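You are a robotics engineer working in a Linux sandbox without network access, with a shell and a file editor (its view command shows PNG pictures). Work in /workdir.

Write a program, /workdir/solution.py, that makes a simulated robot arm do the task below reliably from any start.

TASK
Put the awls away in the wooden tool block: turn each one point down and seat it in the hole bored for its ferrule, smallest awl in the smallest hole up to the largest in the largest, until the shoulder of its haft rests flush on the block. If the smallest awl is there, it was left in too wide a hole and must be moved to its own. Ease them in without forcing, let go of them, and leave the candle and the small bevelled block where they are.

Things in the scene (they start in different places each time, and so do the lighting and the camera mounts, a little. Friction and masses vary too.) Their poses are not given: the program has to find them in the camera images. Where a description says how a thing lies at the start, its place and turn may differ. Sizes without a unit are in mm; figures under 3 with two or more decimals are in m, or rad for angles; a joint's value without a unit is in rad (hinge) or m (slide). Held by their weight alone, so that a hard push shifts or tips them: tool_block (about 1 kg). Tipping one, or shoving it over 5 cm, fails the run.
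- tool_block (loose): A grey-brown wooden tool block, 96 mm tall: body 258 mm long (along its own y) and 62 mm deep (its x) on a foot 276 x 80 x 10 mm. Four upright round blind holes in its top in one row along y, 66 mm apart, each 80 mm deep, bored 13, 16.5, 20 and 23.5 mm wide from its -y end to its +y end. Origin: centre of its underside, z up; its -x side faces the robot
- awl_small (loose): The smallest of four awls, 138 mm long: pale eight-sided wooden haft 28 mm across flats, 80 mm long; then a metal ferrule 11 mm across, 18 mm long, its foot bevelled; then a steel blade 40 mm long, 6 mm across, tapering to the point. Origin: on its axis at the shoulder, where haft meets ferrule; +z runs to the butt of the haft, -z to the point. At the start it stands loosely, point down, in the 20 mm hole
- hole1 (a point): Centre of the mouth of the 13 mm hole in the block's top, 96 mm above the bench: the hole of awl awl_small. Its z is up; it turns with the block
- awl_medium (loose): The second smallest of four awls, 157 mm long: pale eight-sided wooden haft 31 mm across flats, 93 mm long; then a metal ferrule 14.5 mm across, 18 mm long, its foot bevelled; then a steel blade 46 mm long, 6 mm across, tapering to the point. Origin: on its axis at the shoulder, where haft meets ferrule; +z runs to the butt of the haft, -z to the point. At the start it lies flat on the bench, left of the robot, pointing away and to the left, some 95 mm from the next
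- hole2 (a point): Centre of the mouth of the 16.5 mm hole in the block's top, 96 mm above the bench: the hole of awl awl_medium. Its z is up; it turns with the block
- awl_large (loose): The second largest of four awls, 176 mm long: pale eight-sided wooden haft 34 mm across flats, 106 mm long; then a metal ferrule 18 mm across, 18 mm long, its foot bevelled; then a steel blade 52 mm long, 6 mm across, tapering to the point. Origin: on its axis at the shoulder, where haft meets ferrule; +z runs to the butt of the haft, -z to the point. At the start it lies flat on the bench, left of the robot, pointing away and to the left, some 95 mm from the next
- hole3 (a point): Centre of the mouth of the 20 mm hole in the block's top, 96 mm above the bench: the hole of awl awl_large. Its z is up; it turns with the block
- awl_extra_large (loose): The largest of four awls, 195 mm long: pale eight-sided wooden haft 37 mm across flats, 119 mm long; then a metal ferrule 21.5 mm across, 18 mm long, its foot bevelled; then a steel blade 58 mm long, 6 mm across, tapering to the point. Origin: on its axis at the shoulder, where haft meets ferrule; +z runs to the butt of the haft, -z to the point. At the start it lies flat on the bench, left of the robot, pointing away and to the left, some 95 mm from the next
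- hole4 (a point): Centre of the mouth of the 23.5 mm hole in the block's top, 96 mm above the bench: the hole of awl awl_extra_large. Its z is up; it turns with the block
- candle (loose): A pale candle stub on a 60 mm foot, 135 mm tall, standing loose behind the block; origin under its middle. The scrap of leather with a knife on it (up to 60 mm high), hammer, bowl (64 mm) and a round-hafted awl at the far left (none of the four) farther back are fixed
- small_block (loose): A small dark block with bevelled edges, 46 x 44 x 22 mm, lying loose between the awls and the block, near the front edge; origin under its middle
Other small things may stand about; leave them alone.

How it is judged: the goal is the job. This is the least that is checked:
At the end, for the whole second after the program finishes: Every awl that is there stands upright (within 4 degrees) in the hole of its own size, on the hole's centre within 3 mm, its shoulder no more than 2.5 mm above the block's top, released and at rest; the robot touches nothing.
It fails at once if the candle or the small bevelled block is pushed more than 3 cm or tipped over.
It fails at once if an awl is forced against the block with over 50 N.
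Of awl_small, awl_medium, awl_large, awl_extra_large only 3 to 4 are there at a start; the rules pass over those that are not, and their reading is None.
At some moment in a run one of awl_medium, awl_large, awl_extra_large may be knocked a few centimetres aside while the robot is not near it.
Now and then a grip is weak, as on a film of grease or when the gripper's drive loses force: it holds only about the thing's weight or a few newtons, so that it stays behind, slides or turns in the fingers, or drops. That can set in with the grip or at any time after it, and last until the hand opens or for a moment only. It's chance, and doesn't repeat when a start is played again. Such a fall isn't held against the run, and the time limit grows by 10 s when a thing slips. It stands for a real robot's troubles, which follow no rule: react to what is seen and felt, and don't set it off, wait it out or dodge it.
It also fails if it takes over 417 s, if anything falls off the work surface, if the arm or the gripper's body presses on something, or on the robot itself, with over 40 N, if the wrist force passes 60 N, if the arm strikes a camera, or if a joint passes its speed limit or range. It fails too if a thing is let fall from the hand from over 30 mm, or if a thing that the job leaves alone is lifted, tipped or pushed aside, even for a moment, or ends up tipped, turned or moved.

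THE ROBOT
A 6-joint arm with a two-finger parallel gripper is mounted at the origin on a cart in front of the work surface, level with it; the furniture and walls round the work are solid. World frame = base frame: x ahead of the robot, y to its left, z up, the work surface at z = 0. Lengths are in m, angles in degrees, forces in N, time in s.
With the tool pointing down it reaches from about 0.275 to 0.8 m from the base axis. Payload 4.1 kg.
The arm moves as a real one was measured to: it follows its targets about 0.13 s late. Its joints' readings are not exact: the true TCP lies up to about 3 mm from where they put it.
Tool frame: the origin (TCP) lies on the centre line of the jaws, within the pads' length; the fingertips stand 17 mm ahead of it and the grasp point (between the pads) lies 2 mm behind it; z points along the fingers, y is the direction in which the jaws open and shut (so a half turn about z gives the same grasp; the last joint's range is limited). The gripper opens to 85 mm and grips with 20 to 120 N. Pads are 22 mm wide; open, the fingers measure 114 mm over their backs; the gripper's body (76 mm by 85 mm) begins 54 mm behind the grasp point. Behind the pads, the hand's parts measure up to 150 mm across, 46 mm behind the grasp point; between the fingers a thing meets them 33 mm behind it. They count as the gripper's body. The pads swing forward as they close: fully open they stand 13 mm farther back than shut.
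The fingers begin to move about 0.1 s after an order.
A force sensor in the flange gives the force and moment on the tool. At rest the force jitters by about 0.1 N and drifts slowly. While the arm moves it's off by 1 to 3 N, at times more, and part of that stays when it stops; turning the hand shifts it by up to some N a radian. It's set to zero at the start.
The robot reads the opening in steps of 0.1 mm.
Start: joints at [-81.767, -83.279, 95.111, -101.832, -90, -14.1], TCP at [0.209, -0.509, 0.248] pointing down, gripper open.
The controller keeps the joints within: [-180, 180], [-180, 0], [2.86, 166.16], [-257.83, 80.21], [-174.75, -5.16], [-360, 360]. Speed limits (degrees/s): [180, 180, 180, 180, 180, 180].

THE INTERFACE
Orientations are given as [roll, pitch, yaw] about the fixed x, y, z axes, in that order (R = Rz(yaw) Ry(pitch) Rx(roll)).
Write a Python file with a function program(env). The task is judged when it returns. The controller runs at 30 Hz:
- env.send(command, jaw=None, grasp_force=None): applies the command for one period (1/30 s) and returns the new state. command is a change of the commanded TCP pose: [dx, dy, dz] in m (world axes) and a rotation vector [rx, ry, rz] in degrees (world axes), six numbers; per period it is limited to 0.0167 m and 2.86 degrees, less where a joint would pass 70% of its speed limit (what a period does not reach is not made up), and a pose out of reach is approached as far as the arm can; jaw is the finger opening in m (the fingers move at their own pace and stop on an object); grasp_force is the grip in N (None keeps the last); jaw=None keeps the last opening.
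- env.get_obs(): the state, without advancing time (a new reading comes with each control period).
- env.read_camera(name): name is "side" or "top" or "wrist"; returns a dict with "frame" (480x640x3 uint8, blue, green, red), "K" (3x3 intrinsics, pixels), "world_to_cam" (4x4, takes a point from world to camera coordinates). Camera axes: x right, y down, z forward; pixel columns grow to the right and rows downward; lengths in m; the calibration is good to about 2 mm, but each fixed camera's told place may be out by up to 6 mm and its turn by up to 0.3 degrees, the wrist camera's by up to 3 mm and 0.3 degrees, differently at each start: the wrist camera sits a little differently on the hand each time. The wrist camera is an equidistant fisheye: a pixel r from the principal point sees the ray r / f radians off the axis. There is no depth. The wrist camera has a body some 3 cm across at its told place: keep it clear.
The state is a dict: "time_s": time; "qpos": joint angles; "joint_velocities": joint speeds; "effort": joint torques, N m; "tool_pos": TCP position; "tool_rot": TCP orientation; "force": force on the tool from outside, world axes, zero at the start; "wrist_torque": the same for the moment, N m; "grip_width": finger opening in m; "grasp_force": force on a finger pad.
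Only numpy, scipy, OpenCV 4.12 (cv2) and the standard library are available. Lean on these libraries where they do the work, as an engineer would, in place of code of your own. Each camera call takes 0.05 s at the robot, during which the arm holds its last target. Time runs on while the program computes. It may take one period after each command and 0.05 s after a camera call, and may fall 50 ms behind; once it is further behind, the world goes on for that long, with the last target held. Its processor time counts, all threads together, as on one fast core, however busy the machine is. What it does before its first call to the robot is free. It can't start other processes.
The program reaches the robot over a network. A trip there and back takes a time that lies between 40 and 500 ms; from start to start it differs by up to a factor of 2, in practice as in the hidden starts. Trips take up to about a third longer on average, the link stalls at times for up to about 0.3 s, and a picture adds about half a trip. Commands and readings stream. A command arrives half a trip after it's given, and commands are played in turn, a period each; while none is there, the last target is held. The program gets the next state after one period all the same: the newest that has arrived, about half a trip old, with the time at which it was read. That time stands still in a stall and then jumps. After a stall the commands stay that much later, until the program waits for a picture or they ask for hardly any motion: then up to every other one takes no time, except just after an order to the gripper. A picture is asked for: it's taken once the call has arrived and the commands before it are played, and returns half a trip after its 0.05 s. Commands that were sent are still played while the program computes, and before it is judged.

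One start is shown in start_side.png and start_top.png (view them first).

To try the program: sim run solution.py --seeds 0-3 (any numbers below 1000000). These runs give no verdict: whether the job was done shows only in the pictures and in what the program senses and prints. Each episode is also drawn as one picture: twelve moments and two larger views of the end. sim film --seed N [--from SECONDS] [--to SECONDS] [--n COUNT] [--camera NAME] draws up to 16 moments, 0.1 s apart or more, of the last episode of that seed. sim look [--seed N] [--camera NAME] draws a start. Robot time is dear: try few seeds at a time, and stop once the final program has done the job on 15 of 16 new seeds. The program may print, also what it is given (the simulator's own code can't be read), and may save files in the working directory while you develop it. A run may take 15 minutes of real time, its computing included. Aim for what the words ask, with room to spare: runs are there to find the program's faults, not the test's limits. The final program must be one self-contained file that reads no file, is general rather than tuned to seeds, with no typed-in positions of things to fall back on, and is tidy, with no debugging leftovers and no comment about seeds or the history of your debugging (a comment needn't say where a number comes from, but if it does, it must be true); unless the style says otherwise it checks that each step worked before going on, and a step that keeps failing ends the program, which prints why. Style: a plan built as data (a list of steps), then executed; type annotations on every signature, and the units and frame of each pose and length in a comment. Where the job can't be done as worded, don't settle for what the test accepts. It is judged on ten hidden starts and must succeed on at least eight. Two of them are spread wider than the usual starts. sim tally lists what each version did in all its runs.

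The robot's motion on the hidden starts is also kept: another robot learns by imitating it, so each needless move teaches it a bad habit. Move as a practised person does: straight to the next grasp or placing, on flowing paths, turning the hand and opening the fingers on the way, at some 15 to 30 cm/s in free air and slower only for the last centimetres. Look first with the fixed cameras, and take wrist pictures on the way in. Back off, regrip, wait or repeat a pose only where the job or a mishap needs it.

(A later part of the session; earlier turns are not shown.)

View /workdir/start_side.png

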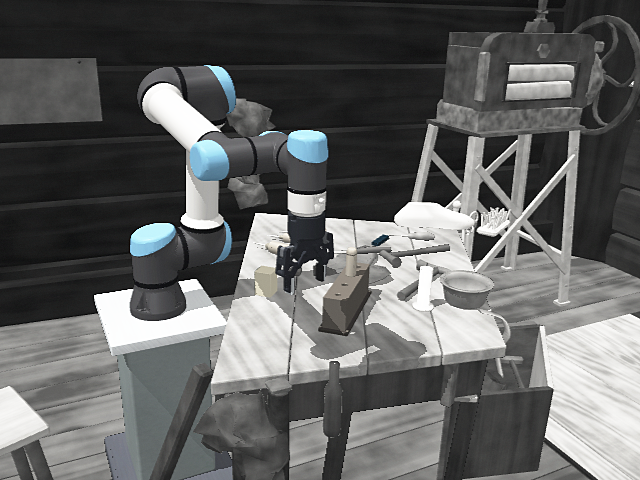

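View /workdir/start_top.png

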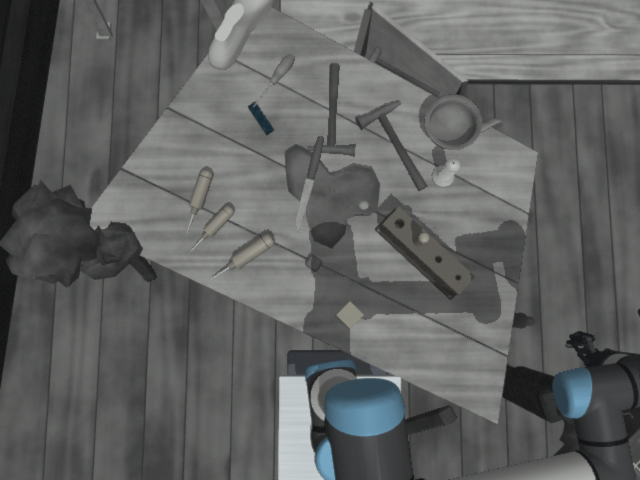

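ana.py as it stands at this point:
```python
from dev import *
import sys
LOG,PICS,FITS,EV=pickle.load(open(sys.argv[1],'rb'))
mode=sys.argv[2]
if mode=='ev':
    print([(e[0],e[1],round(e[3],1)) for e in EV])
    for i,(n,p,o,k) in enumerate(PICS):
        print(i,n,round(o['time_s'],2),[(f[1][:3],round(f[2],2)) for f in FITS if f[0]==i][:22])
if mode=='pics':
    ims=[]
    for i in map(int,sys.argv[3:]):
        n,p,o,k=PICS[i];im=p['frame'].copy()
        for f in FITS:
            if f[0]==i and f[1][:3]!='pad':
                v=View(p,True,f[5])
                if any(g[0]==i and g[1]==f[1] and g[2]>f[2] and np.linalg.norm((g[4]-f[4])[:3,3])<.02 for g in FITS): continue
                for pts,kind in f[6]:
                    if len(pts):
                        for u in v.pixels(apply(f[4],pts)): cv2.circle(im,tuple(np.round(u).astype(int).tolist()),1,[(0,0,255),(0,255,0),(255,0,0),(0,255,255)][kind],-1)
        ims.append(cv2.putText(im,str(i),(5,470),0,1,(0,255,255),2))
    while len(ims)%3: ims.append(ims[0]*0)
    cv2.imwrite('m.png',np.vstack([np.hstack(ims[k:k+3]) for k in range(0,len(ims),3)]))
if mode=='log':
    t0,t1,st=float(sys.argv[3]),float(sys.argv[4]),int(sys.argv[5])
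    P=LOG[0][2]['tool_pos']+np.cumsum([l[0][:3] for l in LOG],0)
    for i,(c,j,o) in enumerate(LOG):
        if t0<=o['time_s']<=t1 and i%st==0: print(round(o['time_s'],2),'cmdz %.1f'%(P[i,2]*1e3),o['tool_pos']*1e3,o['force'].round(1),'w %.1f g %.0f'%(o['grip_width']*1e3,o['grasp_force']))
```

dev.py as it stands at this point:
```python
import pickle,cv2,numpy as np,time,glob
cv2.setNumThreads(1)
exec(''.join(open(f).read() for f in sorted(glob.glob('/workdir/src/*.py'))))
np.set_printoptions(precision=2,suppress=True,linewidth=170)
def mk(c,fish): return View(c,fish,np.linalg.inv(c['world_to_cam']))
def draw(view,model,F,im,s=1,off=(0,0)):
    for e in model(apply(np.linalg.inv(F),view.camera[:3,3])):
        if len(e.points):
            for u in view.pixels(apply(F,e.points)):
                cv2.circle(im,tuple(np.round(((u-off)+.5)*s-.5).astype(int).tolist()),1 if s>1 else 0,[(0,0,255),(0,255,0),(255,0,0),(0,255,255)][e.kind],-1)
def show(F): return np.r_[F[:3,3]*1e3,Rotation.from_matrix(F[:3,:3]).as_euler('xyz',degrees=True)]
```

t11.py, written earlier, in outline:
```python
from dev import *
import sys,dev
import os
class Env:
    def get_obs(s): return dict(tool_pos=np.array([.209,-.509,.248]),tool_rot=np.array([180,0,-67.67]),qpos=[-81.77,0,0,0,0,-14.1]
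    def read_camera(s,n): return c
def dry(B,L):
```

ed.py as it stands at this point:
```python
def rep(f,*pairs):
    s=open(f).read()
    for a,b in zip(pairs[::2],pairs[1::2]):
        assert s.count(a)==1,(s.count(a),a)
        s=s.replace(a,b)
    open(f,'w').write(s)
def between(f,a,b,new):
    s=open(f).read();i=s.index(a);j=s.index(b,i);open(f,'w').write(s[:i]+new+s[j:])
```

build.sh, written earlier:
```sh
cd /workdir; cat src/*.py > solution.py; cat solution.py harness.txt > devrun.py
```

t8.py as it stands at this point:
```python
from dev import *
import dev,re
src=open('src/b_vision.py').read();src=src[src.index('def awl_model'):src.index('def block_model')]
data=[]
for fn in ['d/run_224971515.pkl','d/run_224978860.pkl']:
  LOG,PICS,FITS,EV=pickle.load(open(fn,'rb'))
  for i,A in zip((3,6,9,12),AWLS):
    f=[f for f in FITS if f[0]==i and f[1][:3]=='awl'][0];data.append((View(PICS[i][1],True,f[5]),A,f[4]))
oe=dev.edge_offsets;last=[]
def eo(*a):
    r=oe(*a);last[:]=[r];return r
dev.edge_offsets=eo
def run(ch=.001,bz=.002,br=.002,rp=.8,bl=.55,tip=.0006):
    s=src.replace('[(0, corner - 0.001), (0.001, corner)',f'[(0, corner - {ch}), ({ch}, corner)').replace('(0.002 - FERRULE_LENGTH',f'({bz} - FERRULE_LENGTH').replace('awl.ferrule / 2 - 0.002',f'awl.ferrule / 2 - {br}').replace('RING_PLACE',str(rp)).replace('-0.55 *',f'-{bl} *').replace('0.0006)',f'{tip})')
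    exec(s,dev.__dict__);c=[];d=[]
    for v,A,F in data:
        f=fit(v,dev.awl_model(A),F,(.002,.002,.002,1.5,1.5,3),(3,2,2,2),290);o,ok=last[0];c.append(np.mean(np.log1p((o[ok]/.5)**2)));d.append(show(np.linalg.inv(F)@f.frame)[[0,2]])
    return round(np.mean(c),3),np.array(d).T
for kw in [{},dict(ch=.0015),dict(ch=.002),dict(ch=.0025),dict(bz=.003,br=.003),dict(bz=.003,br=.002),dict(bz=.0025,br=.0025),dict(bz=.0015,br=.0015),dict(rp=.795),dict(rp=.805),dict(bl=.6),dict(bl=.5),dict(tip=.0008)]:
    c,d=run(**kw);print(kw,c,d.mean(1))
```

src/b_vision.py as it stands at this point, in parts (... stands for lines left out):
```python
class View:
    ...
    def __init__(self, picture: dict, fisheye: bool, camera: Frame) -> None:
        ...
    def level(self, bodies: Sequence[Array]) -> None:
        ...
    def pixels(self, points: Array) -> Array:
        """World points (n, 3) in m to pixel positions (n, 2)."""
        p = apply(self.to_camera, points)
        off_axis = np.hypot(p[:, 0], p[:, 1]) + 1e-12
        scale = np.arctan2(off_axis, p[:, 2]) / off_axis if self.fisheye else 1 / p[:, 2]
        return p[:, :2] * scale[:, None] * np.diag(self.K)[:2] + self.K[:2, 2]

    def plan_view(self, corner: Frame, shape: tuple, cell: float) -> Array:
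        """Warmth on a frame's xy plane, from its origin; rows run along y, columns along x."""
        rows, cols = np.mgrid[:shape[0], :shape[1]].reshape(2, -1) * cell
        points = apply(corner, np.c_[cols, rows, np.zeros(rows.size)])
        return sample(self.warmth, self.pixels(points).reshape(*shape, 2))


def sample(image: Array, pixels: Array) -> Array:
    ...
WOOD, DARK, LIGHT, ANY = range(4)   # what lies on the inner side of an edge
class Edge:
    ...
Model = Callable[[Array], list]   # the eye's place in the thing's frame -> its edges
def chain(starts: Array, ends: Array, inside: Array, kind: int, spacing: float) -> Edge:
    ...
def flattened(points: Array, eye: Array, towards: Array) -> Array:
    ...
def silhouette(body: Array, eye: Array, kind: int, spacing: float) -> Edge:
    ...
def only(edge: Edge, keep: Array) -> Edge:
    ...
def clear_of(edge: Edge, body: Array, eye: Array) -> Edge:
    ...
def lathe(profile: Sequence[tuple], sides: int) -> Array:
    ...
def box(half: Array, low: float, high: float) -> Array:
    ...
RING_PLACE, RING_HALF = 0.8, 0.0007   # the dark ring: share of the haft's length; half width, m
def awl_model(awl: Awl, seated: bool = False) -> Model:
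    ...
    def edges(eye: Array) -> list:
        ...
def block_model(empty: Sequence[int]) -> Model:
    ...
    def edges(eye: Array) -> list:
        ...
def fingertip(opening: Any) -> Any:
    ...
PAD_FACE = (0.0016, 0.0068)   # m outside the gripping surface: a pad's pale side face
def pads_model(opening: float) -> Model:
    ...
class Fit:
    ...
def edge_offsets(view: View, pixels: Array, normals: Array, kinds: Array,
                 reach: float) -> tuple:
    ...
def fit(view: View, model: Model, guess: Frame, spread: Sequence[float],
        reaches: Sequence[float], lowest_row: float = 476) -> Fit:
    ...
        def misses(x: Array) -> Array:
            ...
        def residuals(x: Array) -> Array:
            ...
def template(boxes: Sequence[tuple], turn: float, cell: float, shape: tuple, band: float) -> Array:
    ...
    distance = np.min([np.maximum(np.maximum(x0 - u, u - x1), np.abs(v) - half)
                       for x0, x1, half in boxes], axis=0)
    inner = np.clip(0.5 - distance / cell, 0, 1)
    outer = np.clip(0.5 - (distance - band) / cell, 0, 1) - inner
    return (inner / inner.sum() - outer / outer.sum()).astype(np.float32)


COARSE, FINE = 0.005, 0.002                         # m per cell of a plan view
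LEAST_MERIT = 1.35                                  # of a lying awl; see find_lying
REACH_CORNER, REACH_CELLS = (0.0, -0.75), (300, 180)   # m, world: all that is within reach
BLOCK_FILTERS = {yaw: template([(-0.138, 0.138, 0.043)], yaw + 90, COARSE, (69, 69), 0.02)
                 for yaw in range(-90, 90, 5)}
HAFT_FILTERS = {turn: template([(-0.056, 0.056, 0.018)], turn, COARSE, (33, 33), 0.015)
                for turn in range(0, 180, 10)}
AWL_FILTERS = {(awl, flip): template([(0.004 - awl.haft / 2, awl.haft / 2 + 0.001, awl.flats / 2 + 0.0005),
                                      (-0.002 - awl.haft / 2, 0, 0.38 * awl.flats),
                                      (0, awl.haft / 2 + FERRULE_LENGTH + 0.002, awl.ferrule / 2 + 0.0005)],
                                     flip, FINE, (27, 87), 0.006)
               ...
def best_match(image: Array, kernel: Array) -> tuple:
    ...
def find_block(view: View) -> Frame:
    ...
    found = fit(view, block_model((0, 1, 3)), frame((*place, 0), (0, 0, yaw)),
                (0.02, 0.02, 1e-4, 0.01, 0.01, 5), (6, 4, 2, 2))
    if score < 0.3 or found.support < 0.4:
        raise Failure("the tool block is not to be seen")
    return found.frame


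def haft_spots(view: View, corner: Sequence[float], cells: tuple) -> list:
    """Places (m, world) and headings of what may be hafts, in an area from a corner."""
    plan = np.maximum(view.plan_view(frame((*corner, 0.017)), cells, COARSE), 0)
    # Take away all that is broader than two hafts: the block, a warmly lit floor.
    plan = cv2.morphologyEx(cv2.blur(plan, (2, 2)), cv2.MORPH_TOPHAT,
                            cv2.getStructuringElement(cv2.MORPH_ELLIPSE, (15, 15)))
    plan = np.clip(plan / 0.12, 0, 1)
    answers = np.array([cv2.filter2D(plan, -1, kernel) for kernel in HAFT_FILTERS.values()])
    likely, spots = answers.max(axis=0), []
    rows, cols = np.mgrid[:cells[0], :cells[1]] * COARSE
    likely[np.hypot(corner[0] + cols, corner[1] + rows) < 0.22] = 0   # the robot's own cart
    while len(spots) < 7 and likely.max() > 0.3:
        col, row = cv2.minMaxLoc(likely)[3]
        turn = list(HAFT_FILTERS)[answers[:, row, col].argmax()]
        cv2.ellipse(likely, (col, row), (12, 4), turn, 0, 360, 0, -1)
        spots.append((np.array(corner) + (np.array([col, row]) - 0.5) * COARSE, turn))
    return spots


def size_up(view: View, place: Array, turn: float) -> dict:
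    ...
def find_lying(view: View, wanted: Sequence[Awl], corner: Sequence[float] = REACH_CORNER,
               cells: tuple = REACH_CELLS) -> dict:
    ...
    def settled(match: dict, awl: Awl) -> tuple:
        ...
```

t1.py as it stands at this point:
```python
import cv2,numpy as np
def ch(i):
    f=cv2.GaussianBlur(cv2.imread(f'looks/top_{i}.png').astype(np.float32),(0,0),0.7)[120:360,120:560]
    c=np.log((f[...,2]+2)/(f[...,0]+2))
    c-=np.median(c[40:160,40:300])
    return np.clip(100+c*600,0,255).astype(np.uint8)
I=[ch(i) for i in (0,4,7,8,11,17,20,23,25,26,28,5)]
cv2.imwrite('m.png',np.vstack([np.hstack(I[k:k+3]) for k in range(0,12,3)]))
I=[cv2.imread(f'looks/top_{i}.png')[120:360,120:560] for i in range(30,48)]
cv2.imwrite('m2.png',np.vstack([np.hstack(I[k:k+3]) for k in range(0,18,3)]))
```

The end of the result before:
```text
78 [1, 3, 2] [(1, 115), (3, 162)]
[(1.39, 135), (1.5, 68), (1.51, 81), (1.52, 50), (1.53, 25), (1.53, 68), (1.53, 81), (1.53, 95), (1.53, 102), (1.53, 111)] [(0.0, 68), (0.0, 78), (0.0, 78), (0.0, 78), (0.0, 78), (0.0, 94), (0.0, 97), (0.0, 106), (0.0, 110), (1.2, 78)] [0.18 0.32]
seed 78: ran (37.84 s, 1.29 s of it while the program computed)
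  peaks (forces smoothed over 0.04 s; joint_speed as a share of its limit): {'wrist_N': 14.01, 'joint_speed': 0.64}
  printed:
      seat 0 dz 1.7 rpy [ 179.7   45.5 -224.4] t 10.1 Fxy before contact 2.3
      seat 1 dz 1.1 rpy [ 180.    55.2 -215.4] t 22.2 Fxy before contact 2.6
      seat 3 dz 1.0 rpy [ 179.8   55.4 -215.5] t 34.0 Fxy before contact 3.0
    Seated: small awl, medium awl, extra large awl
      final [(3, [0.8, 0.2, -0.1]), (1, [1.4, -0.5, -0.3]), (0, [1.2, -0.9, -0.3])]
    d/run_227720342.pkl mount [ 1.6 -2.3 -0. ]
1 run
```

```bash
cd /workdir; sh build.sh
(cat devrun.py; echo "WRONG_HOLE=0;FAULTS.update({('carry',1):(24,4,.0004),('carry',3):(30,5,.0002)})") > f1.py; sim run f1.py --seeds 42 | grep -v drawn
(cat devrun.py; echo "FAULTS.update({('carry',0):(14,3,.001),('carry',1):(22,3,.001),('carry',2):(26,4,.001),('carry',3):(50,3,.002)})") > f2.py; sim run f2.py --seeds 13,16 | grep -v drawn
```

```text
seed 42: stopped at 17.51 s: the force at the wrist passed 60 N (17.51 s, 1.16 s of it while the program computed)
  peaks (forces smoothed over 0.04 s; joint_speed as a share of its limit): {'wrist_N': 60.31, 'joint_speed': 0.6}
  printed:
    3.4 s, approach (small awl): it does not stand in that hole
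    5.6 s, approach (medium awl): met something on the way
    7.7 s, approach (medium awl): met something on the way
    13.8 s, carry (medium awl): the awl slipped out of the fingers
1 run
seed 13: ran (100.0 s, 2.58 s of it while the program computed)
  peaks (forces smoothed over 0.04 s; joint_speed as a share of its limit): {'wrist_N': 17.57, 'joint_speed': 0.67}
  printed:
    6.6 s, carry (small awl): the grip went slack
      seat 0 dz 6.6 rpy [ 180.1   45.7 -245. ] t 16.2 Fxy before contact 2.8
    24.1 s, carry (medium awl): the awl slipped out of the fingers
      seat 1 dz 0.7 rpy [ 179.8   55.8 -228.3] t 41.5 Fxy before contact 1.7
    48.5 s, carry (large awl): the awl slipped out of the fingers
      seat 2 dz 0.5 rpy [ 180.    55.8 -228.1] t 68.5 Fxy before contact 3.4
    76.3 s, carry (extra large awl): the awl slipped out of the fingers
      seat 3 dz 1.5 rpy [ 179.9   50.3 -228.3] t 95.4 Fxy before contact 1.8
    Seated: small awl, medium awl, large awl, extra large awl
      final [(0, [0.7, -0.1, -0.5]), (3, [0.4, 0.2, 0.3]), (1, [0.7, 0.5, 0.2]), (2, [-0.6, 0.2, -0.1])]
    d/run_228033204.pkl mount [-0.2 -1.8  0.8]
seed 16: ran (92.65 s, 2.29 s of it while the program computed)
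  peaks (forces smoothed over 0.04 s; joint_speed as a share of its limit): {'wrist_N': 15.28, 'joint_speed': 0.64}
  printed:
    6.7 s, carry (small awl): the awl slipped out of the fingers
    12.7 s, carry (small awl): the grip went slack
      seat 0 dz 1.5 rpy [ 179.9   46.2 -211.6] t 23.3 Fxy before contact 2.4
    30.4 s, carry (medium awl): the awl slipped out of the fingers
      seat 1 dz 0.4 rpy [ 179.9   55.6 -220. ] t 42.8 Fxy before contact 2.6
    49.6 s, carry (large awl): the awl slipped out of the fingers
      seat 2 dz 0.4 rpy [ 179.9   55.7 -220. ] t 64.2 Fxy before contact 2.7
    71.8 s, carry (extra large awl): the awl slipped out of the fingers
      seat 3 dz 0.8 rpy [ 180.    55.4 -220. ] t 88.6 Fxy before contact 3.8
    Seated: small awl, medium awl, large awl, extra large awl
      final [(3, [0.8, 0.5, -0.2]), (1, [0.3, -0.5, -0.1]), (2, [0.5, 0.1, -0.1]), (0, [1.6, -0.7, -0.5])]
    d/run_227999140.pkl mount [1.3 0.2 1.8]
2 run
```

```bash
cd /workdir; sim film --seed 42 --from 12.4 --to 17.5 --n 16 --camera wrist; python3 ana.py d/run_228033204.pkl ev | cut -c1-200 | head -9;  python3 ana.py d/run_228033204.pkl log 10 16.5 5
```

```text
picture: /workdir/pics/part_2_42.png
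[('approach', 0, 0.9), ('grip', 0, 4.2), ('carry', 0, 6.0), ('approach', 0, 8.0), ('grip', 0, 8.9), ('carry', 0, 10.6), ('seat', 0, 12.4), ('release', 0, 16.2), ('approach', 1, 16.8), ('grip', 1, 20.3
0 wrist 0.32 []
1 top 0.89 []
2 wrist 4.22 [('pad', 0.85), ('pad', 0.86), ('pad', 0.85), ('pad', 0.85), ('blo', 0.96), ('awl', 0.99), ('awl', 1.0), ('awl', 0.99)]
3 wrist 8.9 [('blo', 0.97), ('awl', 0.99), ('awl', 0.81), ('awl', 0.99)]
4 wrist 12.4 [('awl', 0.98), ('blo', 0.98)]
5 wrist 16.24 [('awl', 0.98)]
6 top 16.81 []
7 wrist 20.32 [('awl', 0.93), ('awl', 0.67), ('awl', 0.94), ('awl', 0.47), ('awl', 0.55), ('awl', 0.32), ('awl', 0.94)]
10.13 cmdz 149.4 [ 549.44 -224.44  155.27] [ 4.2  2.1 -0. ] w 46.0 g 0
10.31 cmdz 149.4 [ 551.54 -229.09  150.22] [ 3.3  2.6 -0. ] w 46.0 g 0
10.47 cmdz 149.4 [ 551.92 -229.82  149.43] [3.7 2.4 0.7] w 34.0 g 0
10.63 cmdz 149.4 [ 551.97 -229.9   149.51] [3.8 2.5 1.3] w 27.4 g 34
10.78 cmdz 152.5 [ 551.98 -229.9   149.52] [3.5 2.7 1. ] w 27.4 g 34
10.97 cmdz 172.9 [ 551.98 -229.9   149.51] [3.7 2.7 0.9] w 27.4 g 34
11.14 cmdz 215.7 [ 551.94 -229.85  149.62] [ 4.   2.9 -0.5] w 27.4 g 34
11.29 cmdz 238.1 [ 551.88 -229.83  152.22] [ 4.7  3.6 -1.1] w 27.4 g 34
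11.44 cmdz 238.5 [ 551.9  -229.86  167.13] [ 4.8  3.6 -1.2] w 27.4 g 34
11.63 cmdz 237.8 [ 551.77 -230.33  211.22] [ 5.2  2.3 -1.8] w 27.4 g 34
11.78 cmdz 237.6 [ 532.37 -240.97  234.45] [4.7 4.8 0.8] w 27.4 g 34
12.58 cmdz 234.6 [ 439.41 -291.13  237.49] [ 4.4  3.  -0.8] w 27.4 g 36
12.74 cmdz 211.7 [ 439.41 -291.13  237.49] [ 4.3  3.1 -0.3] w 27.4 g 36
12.92 cmdz 188.9 [ 439.97 -292.21  237.08] [3.3 3.8 0.2] w 27.4 g 36
13.07 cmdz 176.9 [ 445.92 -304.57  232.67] [4.2 1.5 1.7] w 27.4 g 36
13.23 cmdz 170.7 [ 451.98 -317.75  211.54] [4.1 1.3 0.4] w 27.4 g 36
13.41 cmdz 168.7 [ 452.57 -319.12  188.61] [ 3.9  1.7 -1.7] w 27.4 g 36
13.51 cmdz 168.7 [ 452.59 -319.16  180.61] [ 3.4  1.1 -0.2] w 27.4 g 36
13.75 cmdz 168.7 [ 452.59 -319.15  170.58] [ 4.4  2.9 -0.1] w 27.4 g 36
13.91 cmdz 165.7 [ 452.59 -319.15  168.9 ] [ 3.8  2.6 -0.2] w 27.4 g 36
14.07 cmdz 163.7 [ 452.61 -319.15  168.64] [3.9 2.6 0.5] w 27.4 g 36
14.25 cmdz 163.1 [ 452.62 -319.16  167.68] [ 4.4  2.1 -0.6] w 27.4 g 36
14.4 cmdz 160.9 [ 452.61 -319.16  165.29] [ 4.6  2.9 -0. ] w 27.4 g 36
14.58 cmdz 158.8 [ 452.59 -319.15  163.65] [ 4.8  2.7 -1.2] w 27.4 g 36
14.71 cmdz 158.1 [ 452.61 -319.16  162.98] [ 4.5  1.9 -1.2] w 27.4 g 36
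14.9 cmdz 156.1 [ 452.61 -319.16  160.44] [ 3.4  2.6 -0.5] w 27.4 g 36
15.08 cmdz 154.0 [ 452.6  -319.15  158.65] [3.1 2.4 0.2] w 27.4 g 36
15.24 cmdz 153.6 [ 452.61 -319.16  157.81] [4.5 3.5 0.6] w 27.4 g 36
15.39 cmdz 152.6 [ 452.61 -319.16  155.83] [4.4 2.4 0.4] w 27.4 g 36
15.58 cmdz 151.7 [ 452.67 -319.27  154.26] [3.3 3.  3.9] w 27.4 g 36
```

View /workdir/pics/part_2_42.png

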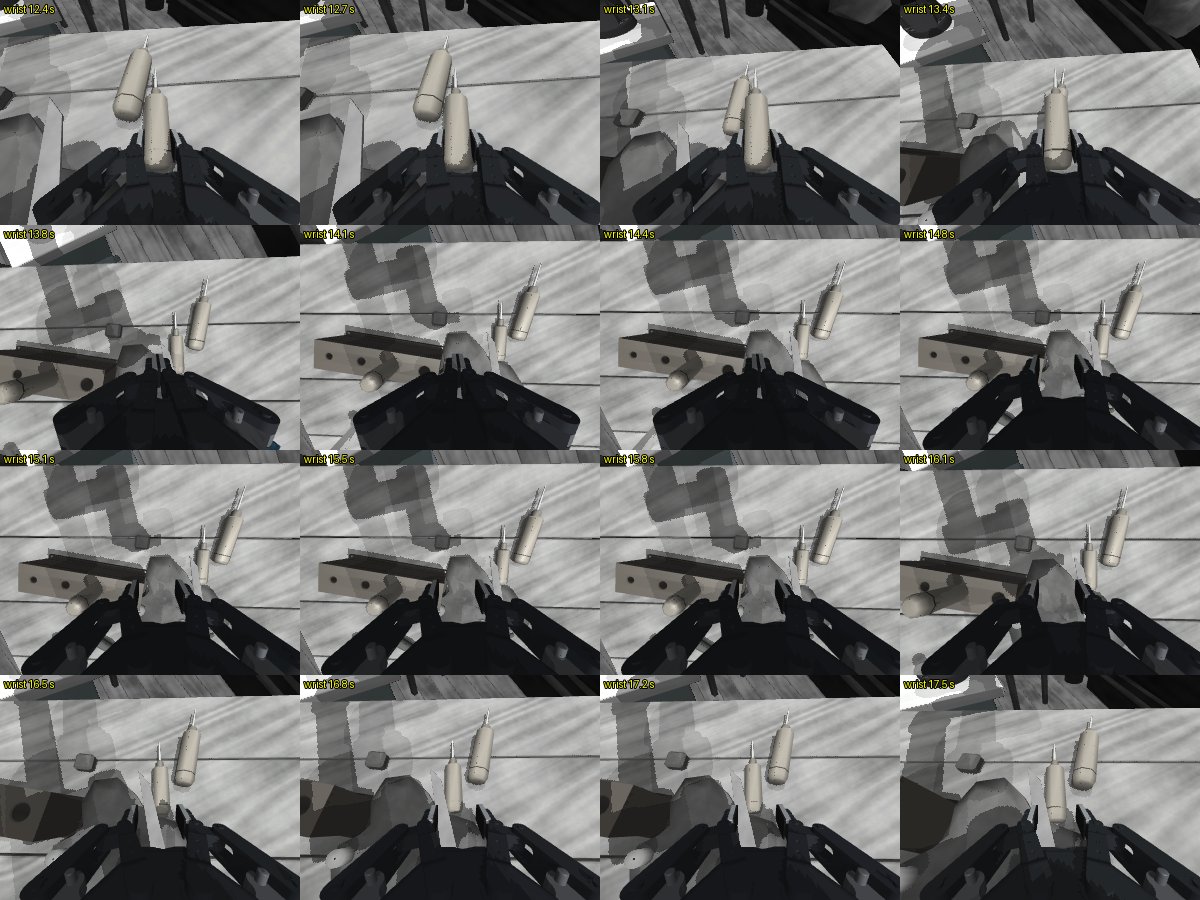

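```bash
cd /workdir; cat > t16.py <<'E'
from dev import *
c=[]
for fn in sorted(glob.glob('d/run_*')):
    LOG,PICS,FITS,EV=pickle.load(open(fn,'rb'))
    for i,(n,p,o,k) in enumerate(PICS):
        if n=='wrist' and i>1:
            v=mk(p,True);u=v.pixels(np.array([[.53,.1,.04],[.63,.085,.04]]))
            if (u>20).all() and (u[:,0]<620).all() and (u[:,1]<300).all(): c.append((np.linalg.norm(v.camera[:3,3]-[.58,.09,.04]),fn,i,p))
c.sort(key=lambda x:x[0]);print([(round(a,2),b,i) for a,b,i,p in c[:12]])
d=pickle.load(open('d/p0.pkl','rb'))
ims=[]
for v in [mk(x[3],True) for x in c[:5]]+[mk(d['side'],False)]:
    im=v.colour.astype(np.uint8).copy();T=mk(d['top'],False)
    for px in [(300,232),(310,179),(320,136)]:
        r=T.camera[:3,:3]@np.linalg.solve(T.K,[*px,1])
        for z in (0,.02,.04,.06,.08):
            u=v.pixels((T.camera[:3,3]+r*(z-T.camera[2,3])/r[2])[None])[0];cv2.circle(im,tuple(u.round().astype(int).tolist()),2 if v.fisheye else 0,(0,0,255) if z else (0,255,0),-1)
            if v.fisheye and not ims and z==.04: print(T.camera[:3,3]+r*(z-T.camera[2,3])/r[2])
    ims.append(im if v.fisheye else cv2.resize(im[210:300,310:430],(640,480)))
cv2.imwrite('m.png',np.vstack([np.hstack(ims[:3]),np.hstack(ims[3:6])]))
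E
python3 t16.py; sim film --seed 42 --from 17.3 --to 17.5 --n 2 --camera side
```

View /workdir/m.png

```text
[(np.float64(0.27), 'd/run_226522079.pkl', 14), (np.float64(0.49), 'd/run_225203929.pkl', 2), (np.float64(0.49), 'd/run_225203929.pkl', 11), (np.float64(0.56), 'd/run_225203929.pkl', 3)]
[0.53 0.11 0.04]
[0.67 0.08 0.04]
[0.78 0.06 0.04]
picture: /workdir/pics/part_3_42.png
Traceback (most recent call last):
  File "/workdir/t16.py", line 20, in <module>
    cv2.imwrite('m.png',np.vstack([np.hstack(ims[:3]),np.hstack(ims[3:6])]))
                        ~~~~~~~~~^^^^^^^^^^^^^^^^^^^^^^^^^^^^^^^^^^^^^^^^^^
ValueError: all the input array dimensions except for the concatenation axis must match exactly, but along dimension 1, the array at index 0 has size 1920 and the array at index 1 has size 1280
```

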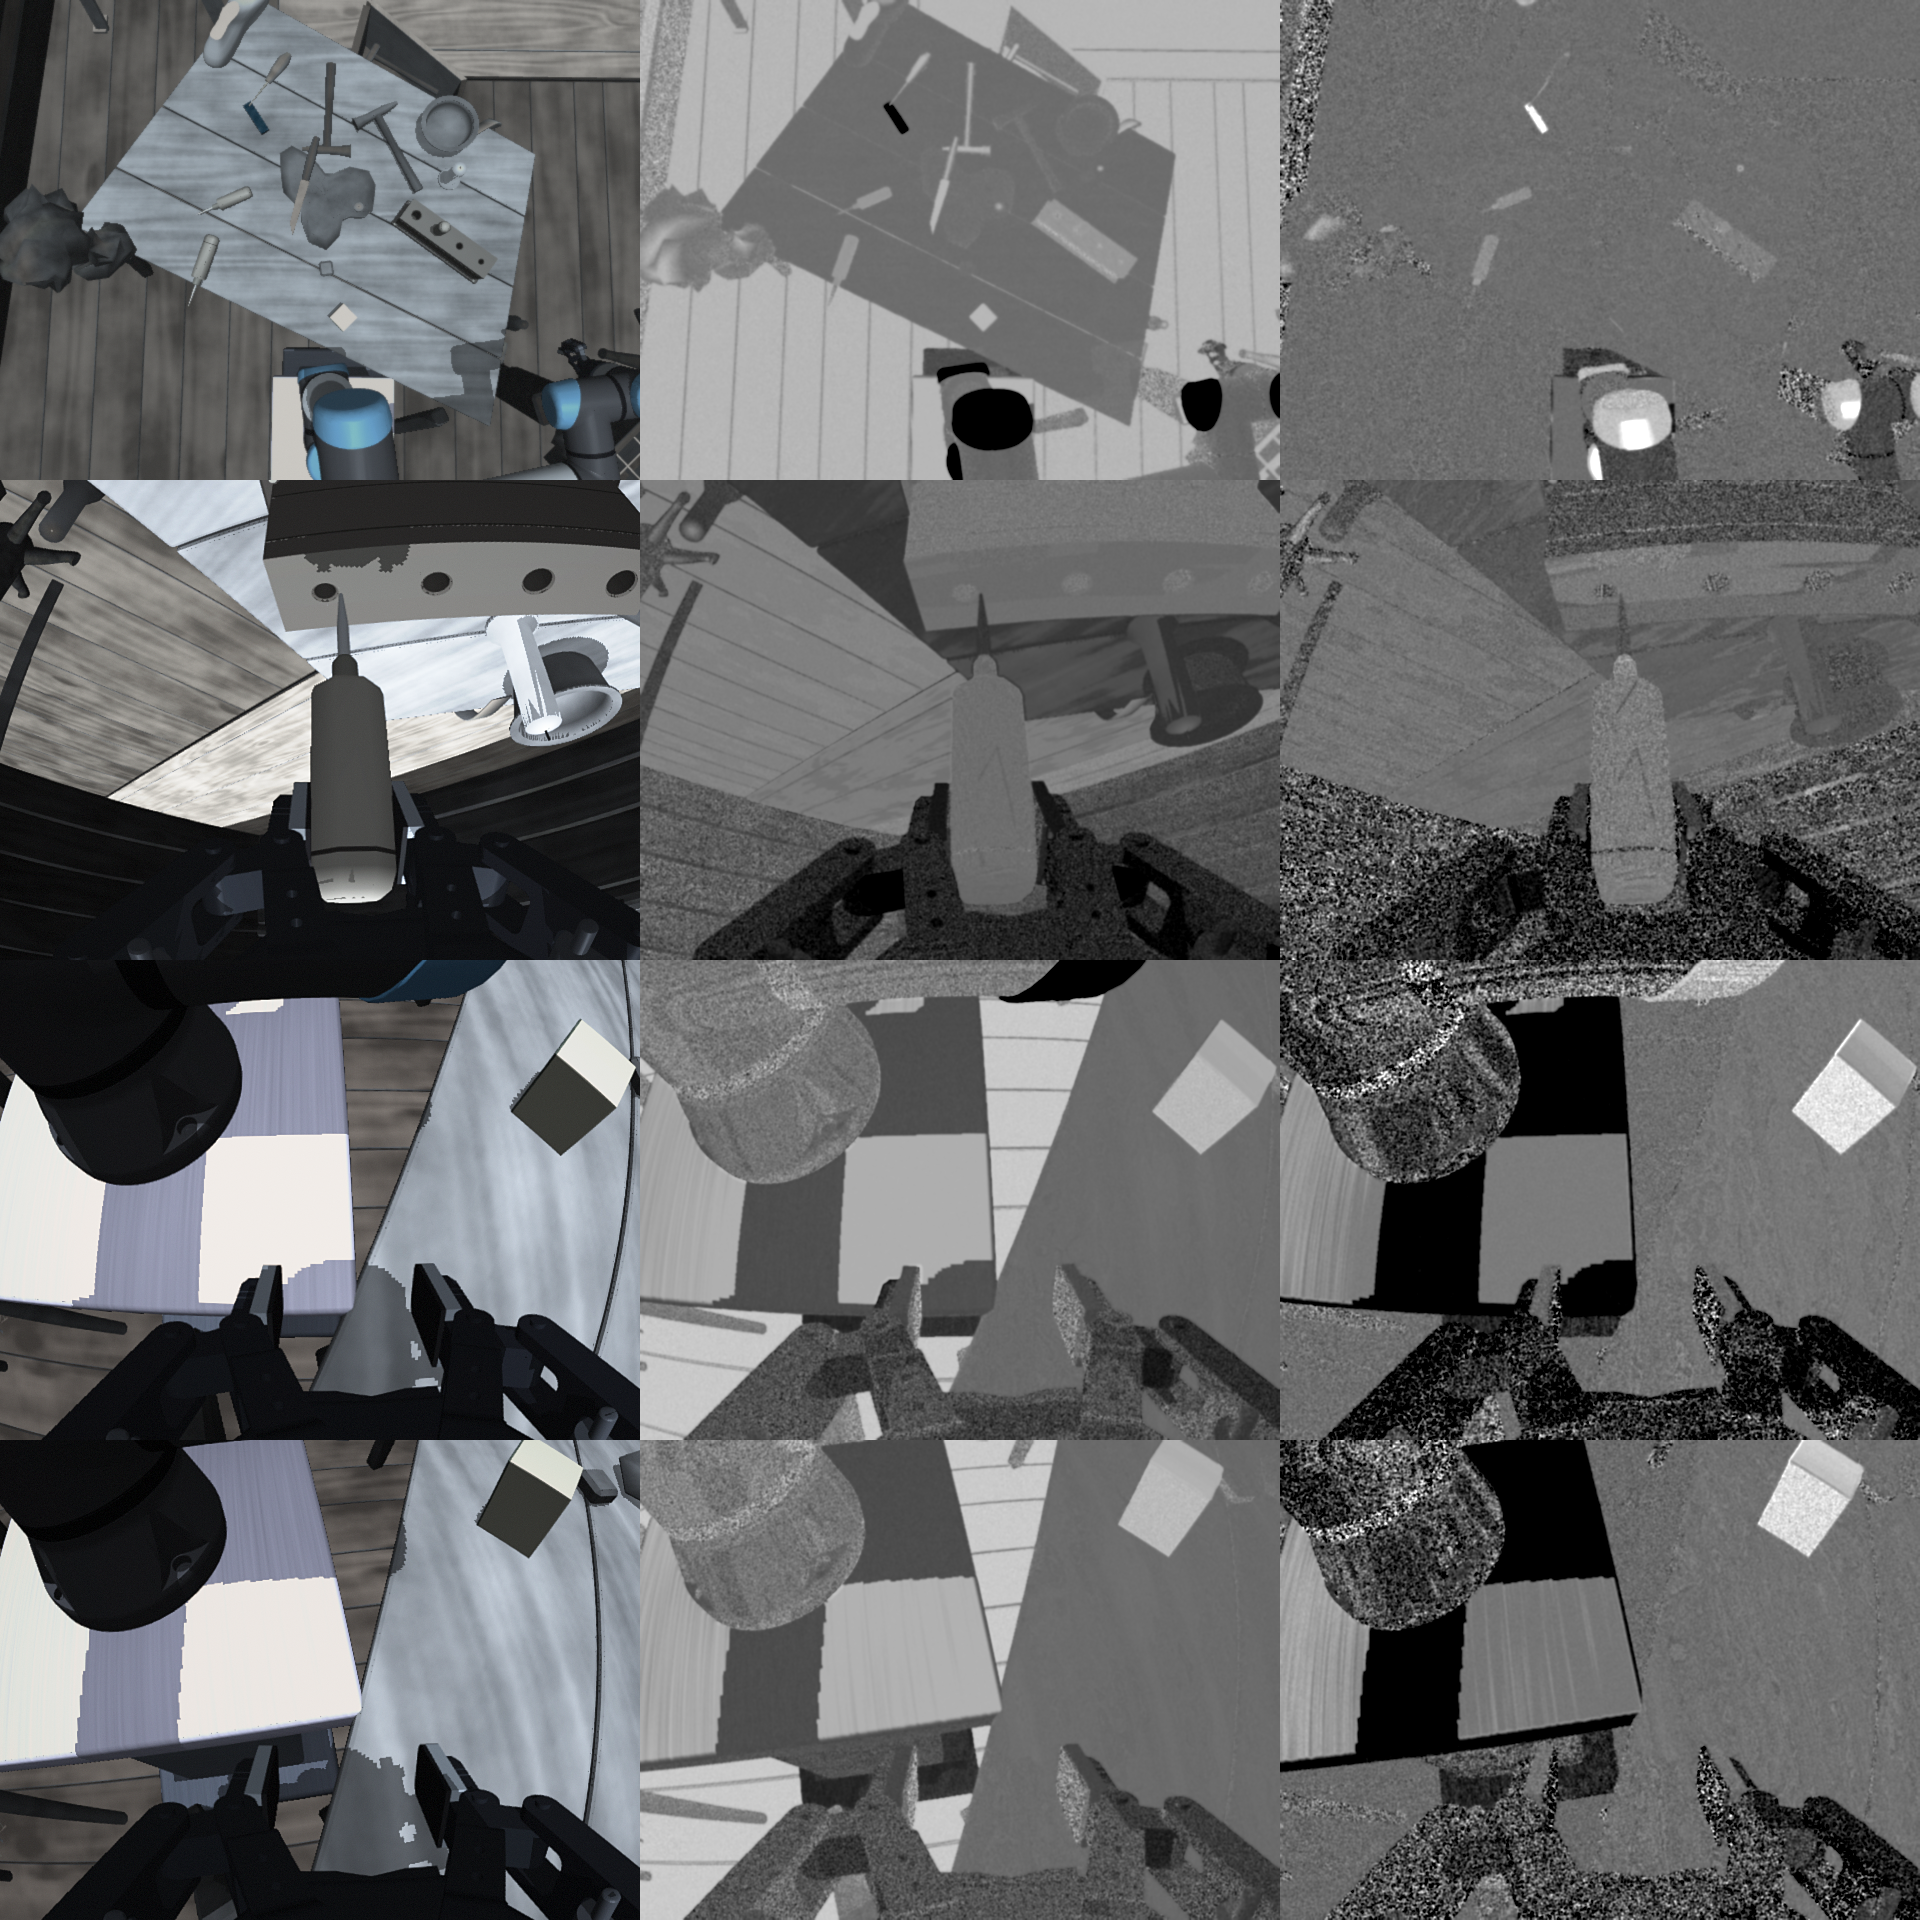

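```bash
cd /workdir; sed -i 's/np.vstack(\[np.hstack(ims\[:3\]),np.hstack(ims\[3:6\])\])/np.vstack([np.hstack(ims[:2]),np.hstack(ims[3:5])])/' t16.py; python3 t16.py >/dev/null
```

View /workdir/m.png

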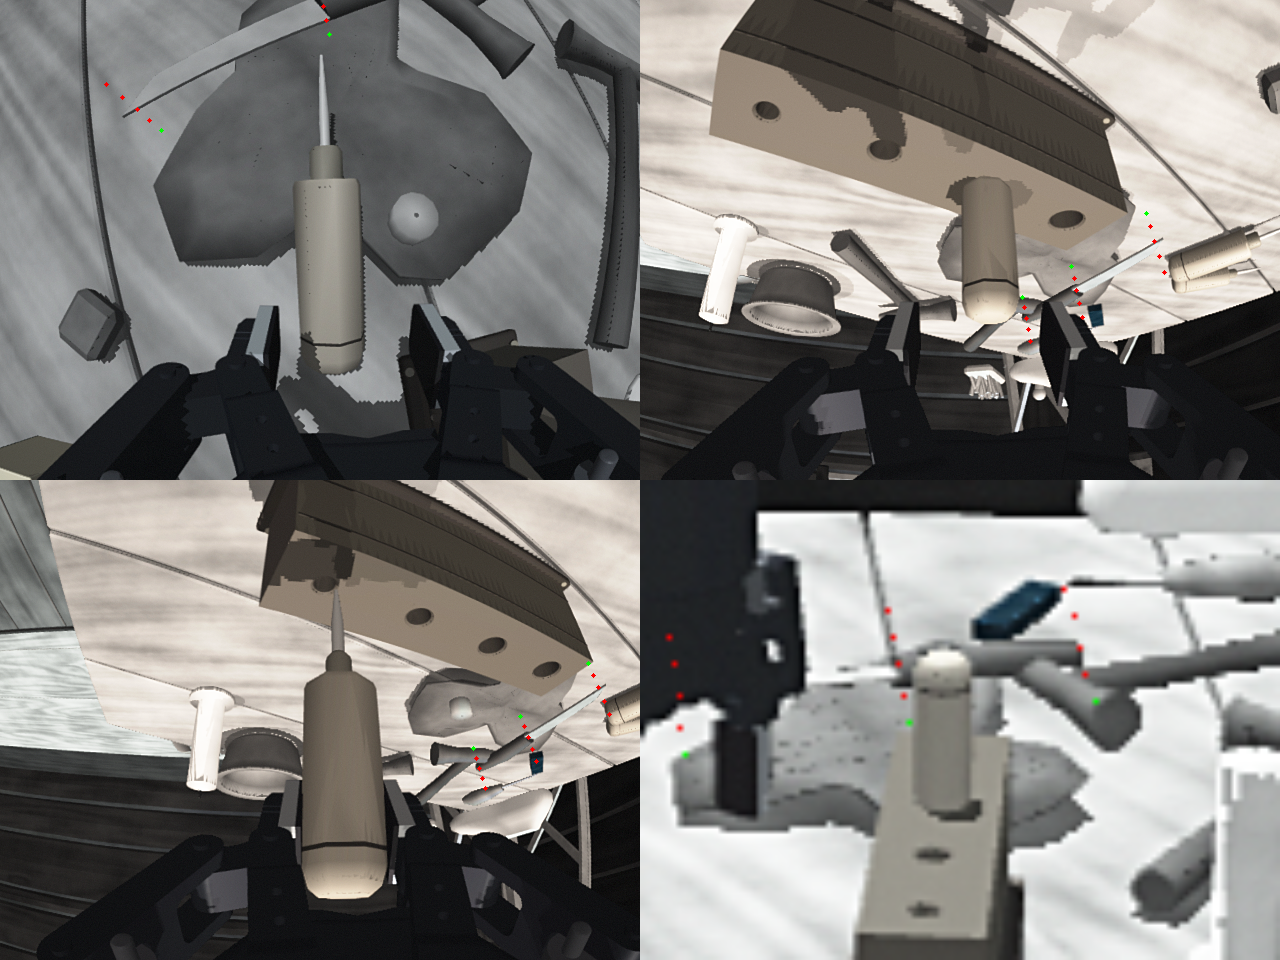

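```bash
cd /workdir; rm -f d/scenes.pkl; cat > t17.py <<'E'
from t11 import *
c['frame']=cv2.imread('looks/top_0.png')
def seg(P,a,b):
    a,b=np.array(a),np.array(b);t=np.clip((P-a)@(b-a)/((b-a)@(b-a)),0,1);return P-a-t[:,None]*(b-a)
def knife(P):
    d=seg(P,(.525,.106,.039),(.67,.081,.039));bl=np.hypot(np.maximum(np.hypot(d[:,0],d[:,1])-.012,0),np.maximum(P[:,2]-.041,0))
    return min(bl.min(),(np.linalg.norm(seg(P,(.67,.081,.038),(.78,.055,.038)),axis=1)-.012).min())
r=[]
for i,(B,L) in enumerate(S):
    sc=Scene(B,{AWLS[h]:f for h,f in L.items()})
    for a in list(sc.awls):
        g=grasp_lying(sc,a);P=np.vstack([apply(frame_of(backed(g.pose,b)),hand_points(g.opening)) for b in np.arange(0,.09,.01)])
        r.append((round(knife(P)*1e3,1),i,a.hole))
print(sorted(r)[:14])
E
python3 t17.py
```

```text
[(np.float64(0.0), 53, 1), (np.float64(6.8), 24, 3), (np.float64(6.8), 82, 3), (np.float64(6.8), 117, 3), (np.float64(7.1), 12, 2), (np.float64(7.1), 105, 2), (np.float64(7.1), 117, 2), (np.float64(7.1), 136, 2), (np.float64(7.3), 62, 1), (np.float64(7.3), 73, 1), (np.float64(7.3), 89, 1), (np.float64(7.3), 135, 1), (np.float64(7.4), 55, 1), (np.float64(7.5), 14, 1)]
```

```bash
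cd /workdir; python3 - <<'E'
from ed import *
V='src/b_vision.py'
rep(V,'''    def plan_view(self, corner: Frame, shape: tuple, cell: float) -> Array:
        """Warmth on a frame's xy plane, from its origin; rows run along y, columns along x."""''','''    def plan_view(self, corner: Frame, shape: tuple, cell: float, grey: bool = False) -> Array:
        """Warmth, or grey, on a frame's xy plane from its origin; rows along y, columns along x."""''',"return sample(self.warmth, self.pixels(points)","return sample(self.grey if grey else self.warmth, self.pixels(points)",
"def haft_spots(",'''def find_knife(view: View, block: Frame) -> Optional[Frame]:
    """The knife, whose blade juts out above the bench: origin at its point, x to its handle.

    It is the longest stretch of paired edges a blade's width apart, light and then dark.
    """
    cell, size, width = 0.003, 200, 7   # m, cells, cells
    centre = np.r_[0.6 * np.array([1.0, 0.1]), KNIFE_TOP]
    best = (0.0, None)
    for turn in range(0, 180, 4):
        corner = frame(centre, (0, 0, turn)) @ frame((-cell * size / 2, -cell * size / 2, 0))
        shade = np.log(view.plan_view(corner, (size, size), cell, grey=True) + 5)
        edge = np.tanh(np.abs(cv2.Sobel(cv2.blur(shade, (3, 1)), -1, 0, 1, ksize=1)) / 0.08)
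        paired = cv2.blur(np.minimum(edge, np.roll(edge, -width, axis=0)), (75, 1), borderType=cv2.BORDER_CONSTANT)
        step = np.roll(cv2.blur(shade, (31, 3)), -(width // 2), axis=0)
        step = np.roll(step, 19, axis=1) - np.roll(step, -19, axis=1)
        _, score, _, (col, row) = cv2.minMaxLoc(paired * np.tanh(np.abs(step) / 0.3))
        if score > best[0]:
            middle = corner @ frame((col * cell, (row + width / 2) * cell, 0), (0, 0, 0 if step[row, col] > 0 else 180))
            best = score, middle
    return best


def haft_spots(''',"COARSE, FINE =","KNIFE_TOP = 0.04\nCOARSE, FINE =")
E
cat > t18.py <<'E'
from dev import *
c=dict(pickle.load(open('d/p0.pkl','rb'))['top']);R=[]
for i in range(140):
    c['frame']=cv2.imread(f'looks/top_{i}.png');v=mk(c,False);t=time.process_time();s,F=find_knife(v,None);R.append([i,s,*show(F)[[0,1,5]],time.process_time()-t])
R=np.array(R);m=np.median(R,0);print(m);bad=(np.abs(R[:,2:5]-m[2:5])>[45,35,8]).any(1);print(R[bad]);print(np.percentile(R[~bad],[0,5,95,100],axis=0))
E
python3 t18.py
```

```text
[ 69.5    0.75 673.89  90.83 -14.     0.13]
[[   9.      0.76  531.39 -152.26 -140.      0.24]
 [  12.      0.79  504.39 -120.09 -140.      0.19]
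 [  15.      0.72  534.54 -226.34   44.      0.25]
 [  19.      0.77  563.18 -165.31 -136.      0.25]
 [  24.      0.71  505.5  -107.41 -140.      0.13]
 [  27.      0.75  759.14 -132.4    32.      0.14]
 [  31.      0.78  747.37 -136.22   32.      0.13]
 [  32.      0.68  486.97 -125.17  -92.      0.12]
 [  34.      0.67  570.22 -141.35 -128.      0.13]
 [  35.      0.68  465.71  -77.4  -124.      0.13]
 [  36.      0.72  596.71  280.11  -40.      0.12]
 [  40.      0.7   577.62 -188.9  -136.      0.13]
 [  45.      0.73  555.25 -137.79 -124.      0.12]
 [  47.      0.75  588.19 -191.21 -136.      0.11]
 [  50.      0.77  520.96  256.2   -32.      0.12]
 [  54.      0.69  555.74 -145.27 -128.      0.13]
 [  57.      0.7   440.55 -186.68   24.      0.12]
 [  59.      0.75  570.87 -250.05 -148.      0.13]
 [  80.      0.85  608.44 -220.76 -140.      0.13]
 [  82.      0.8   565.65 -130.19 -116.      0.13]
 [  83.      0.79  643.38 -247.19 -148.      0.13]
 [  91.      0.8   550.45 -149.71 -132.      0.13]
 [  92.      0.72  625.6   244.53  -48.      0.13]
 [  99.      0.81  458.62  -94.07  -96.      0.12]
 [ 100.      0.68  539.3  -139.67 -132.      0.12]
 [ 125.      0.71  544.95 -237.13   44.      0.13]
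 [ 126.      0.76  545.77 -126.93 -120.      0.13]
 [ 134.      0.67  569.43 -171.79 -136.      0.17]]
[[  0.     0.62 642.39  70.01 -16.     0.11]
 [  5.55   0.68 654.58  76.11 -16.     0.12]
 [132.45   0.86 701.18 115.77 -12.     0.23]
 [139.     0.89 704.56 119.42 -12.     0.27]]
```

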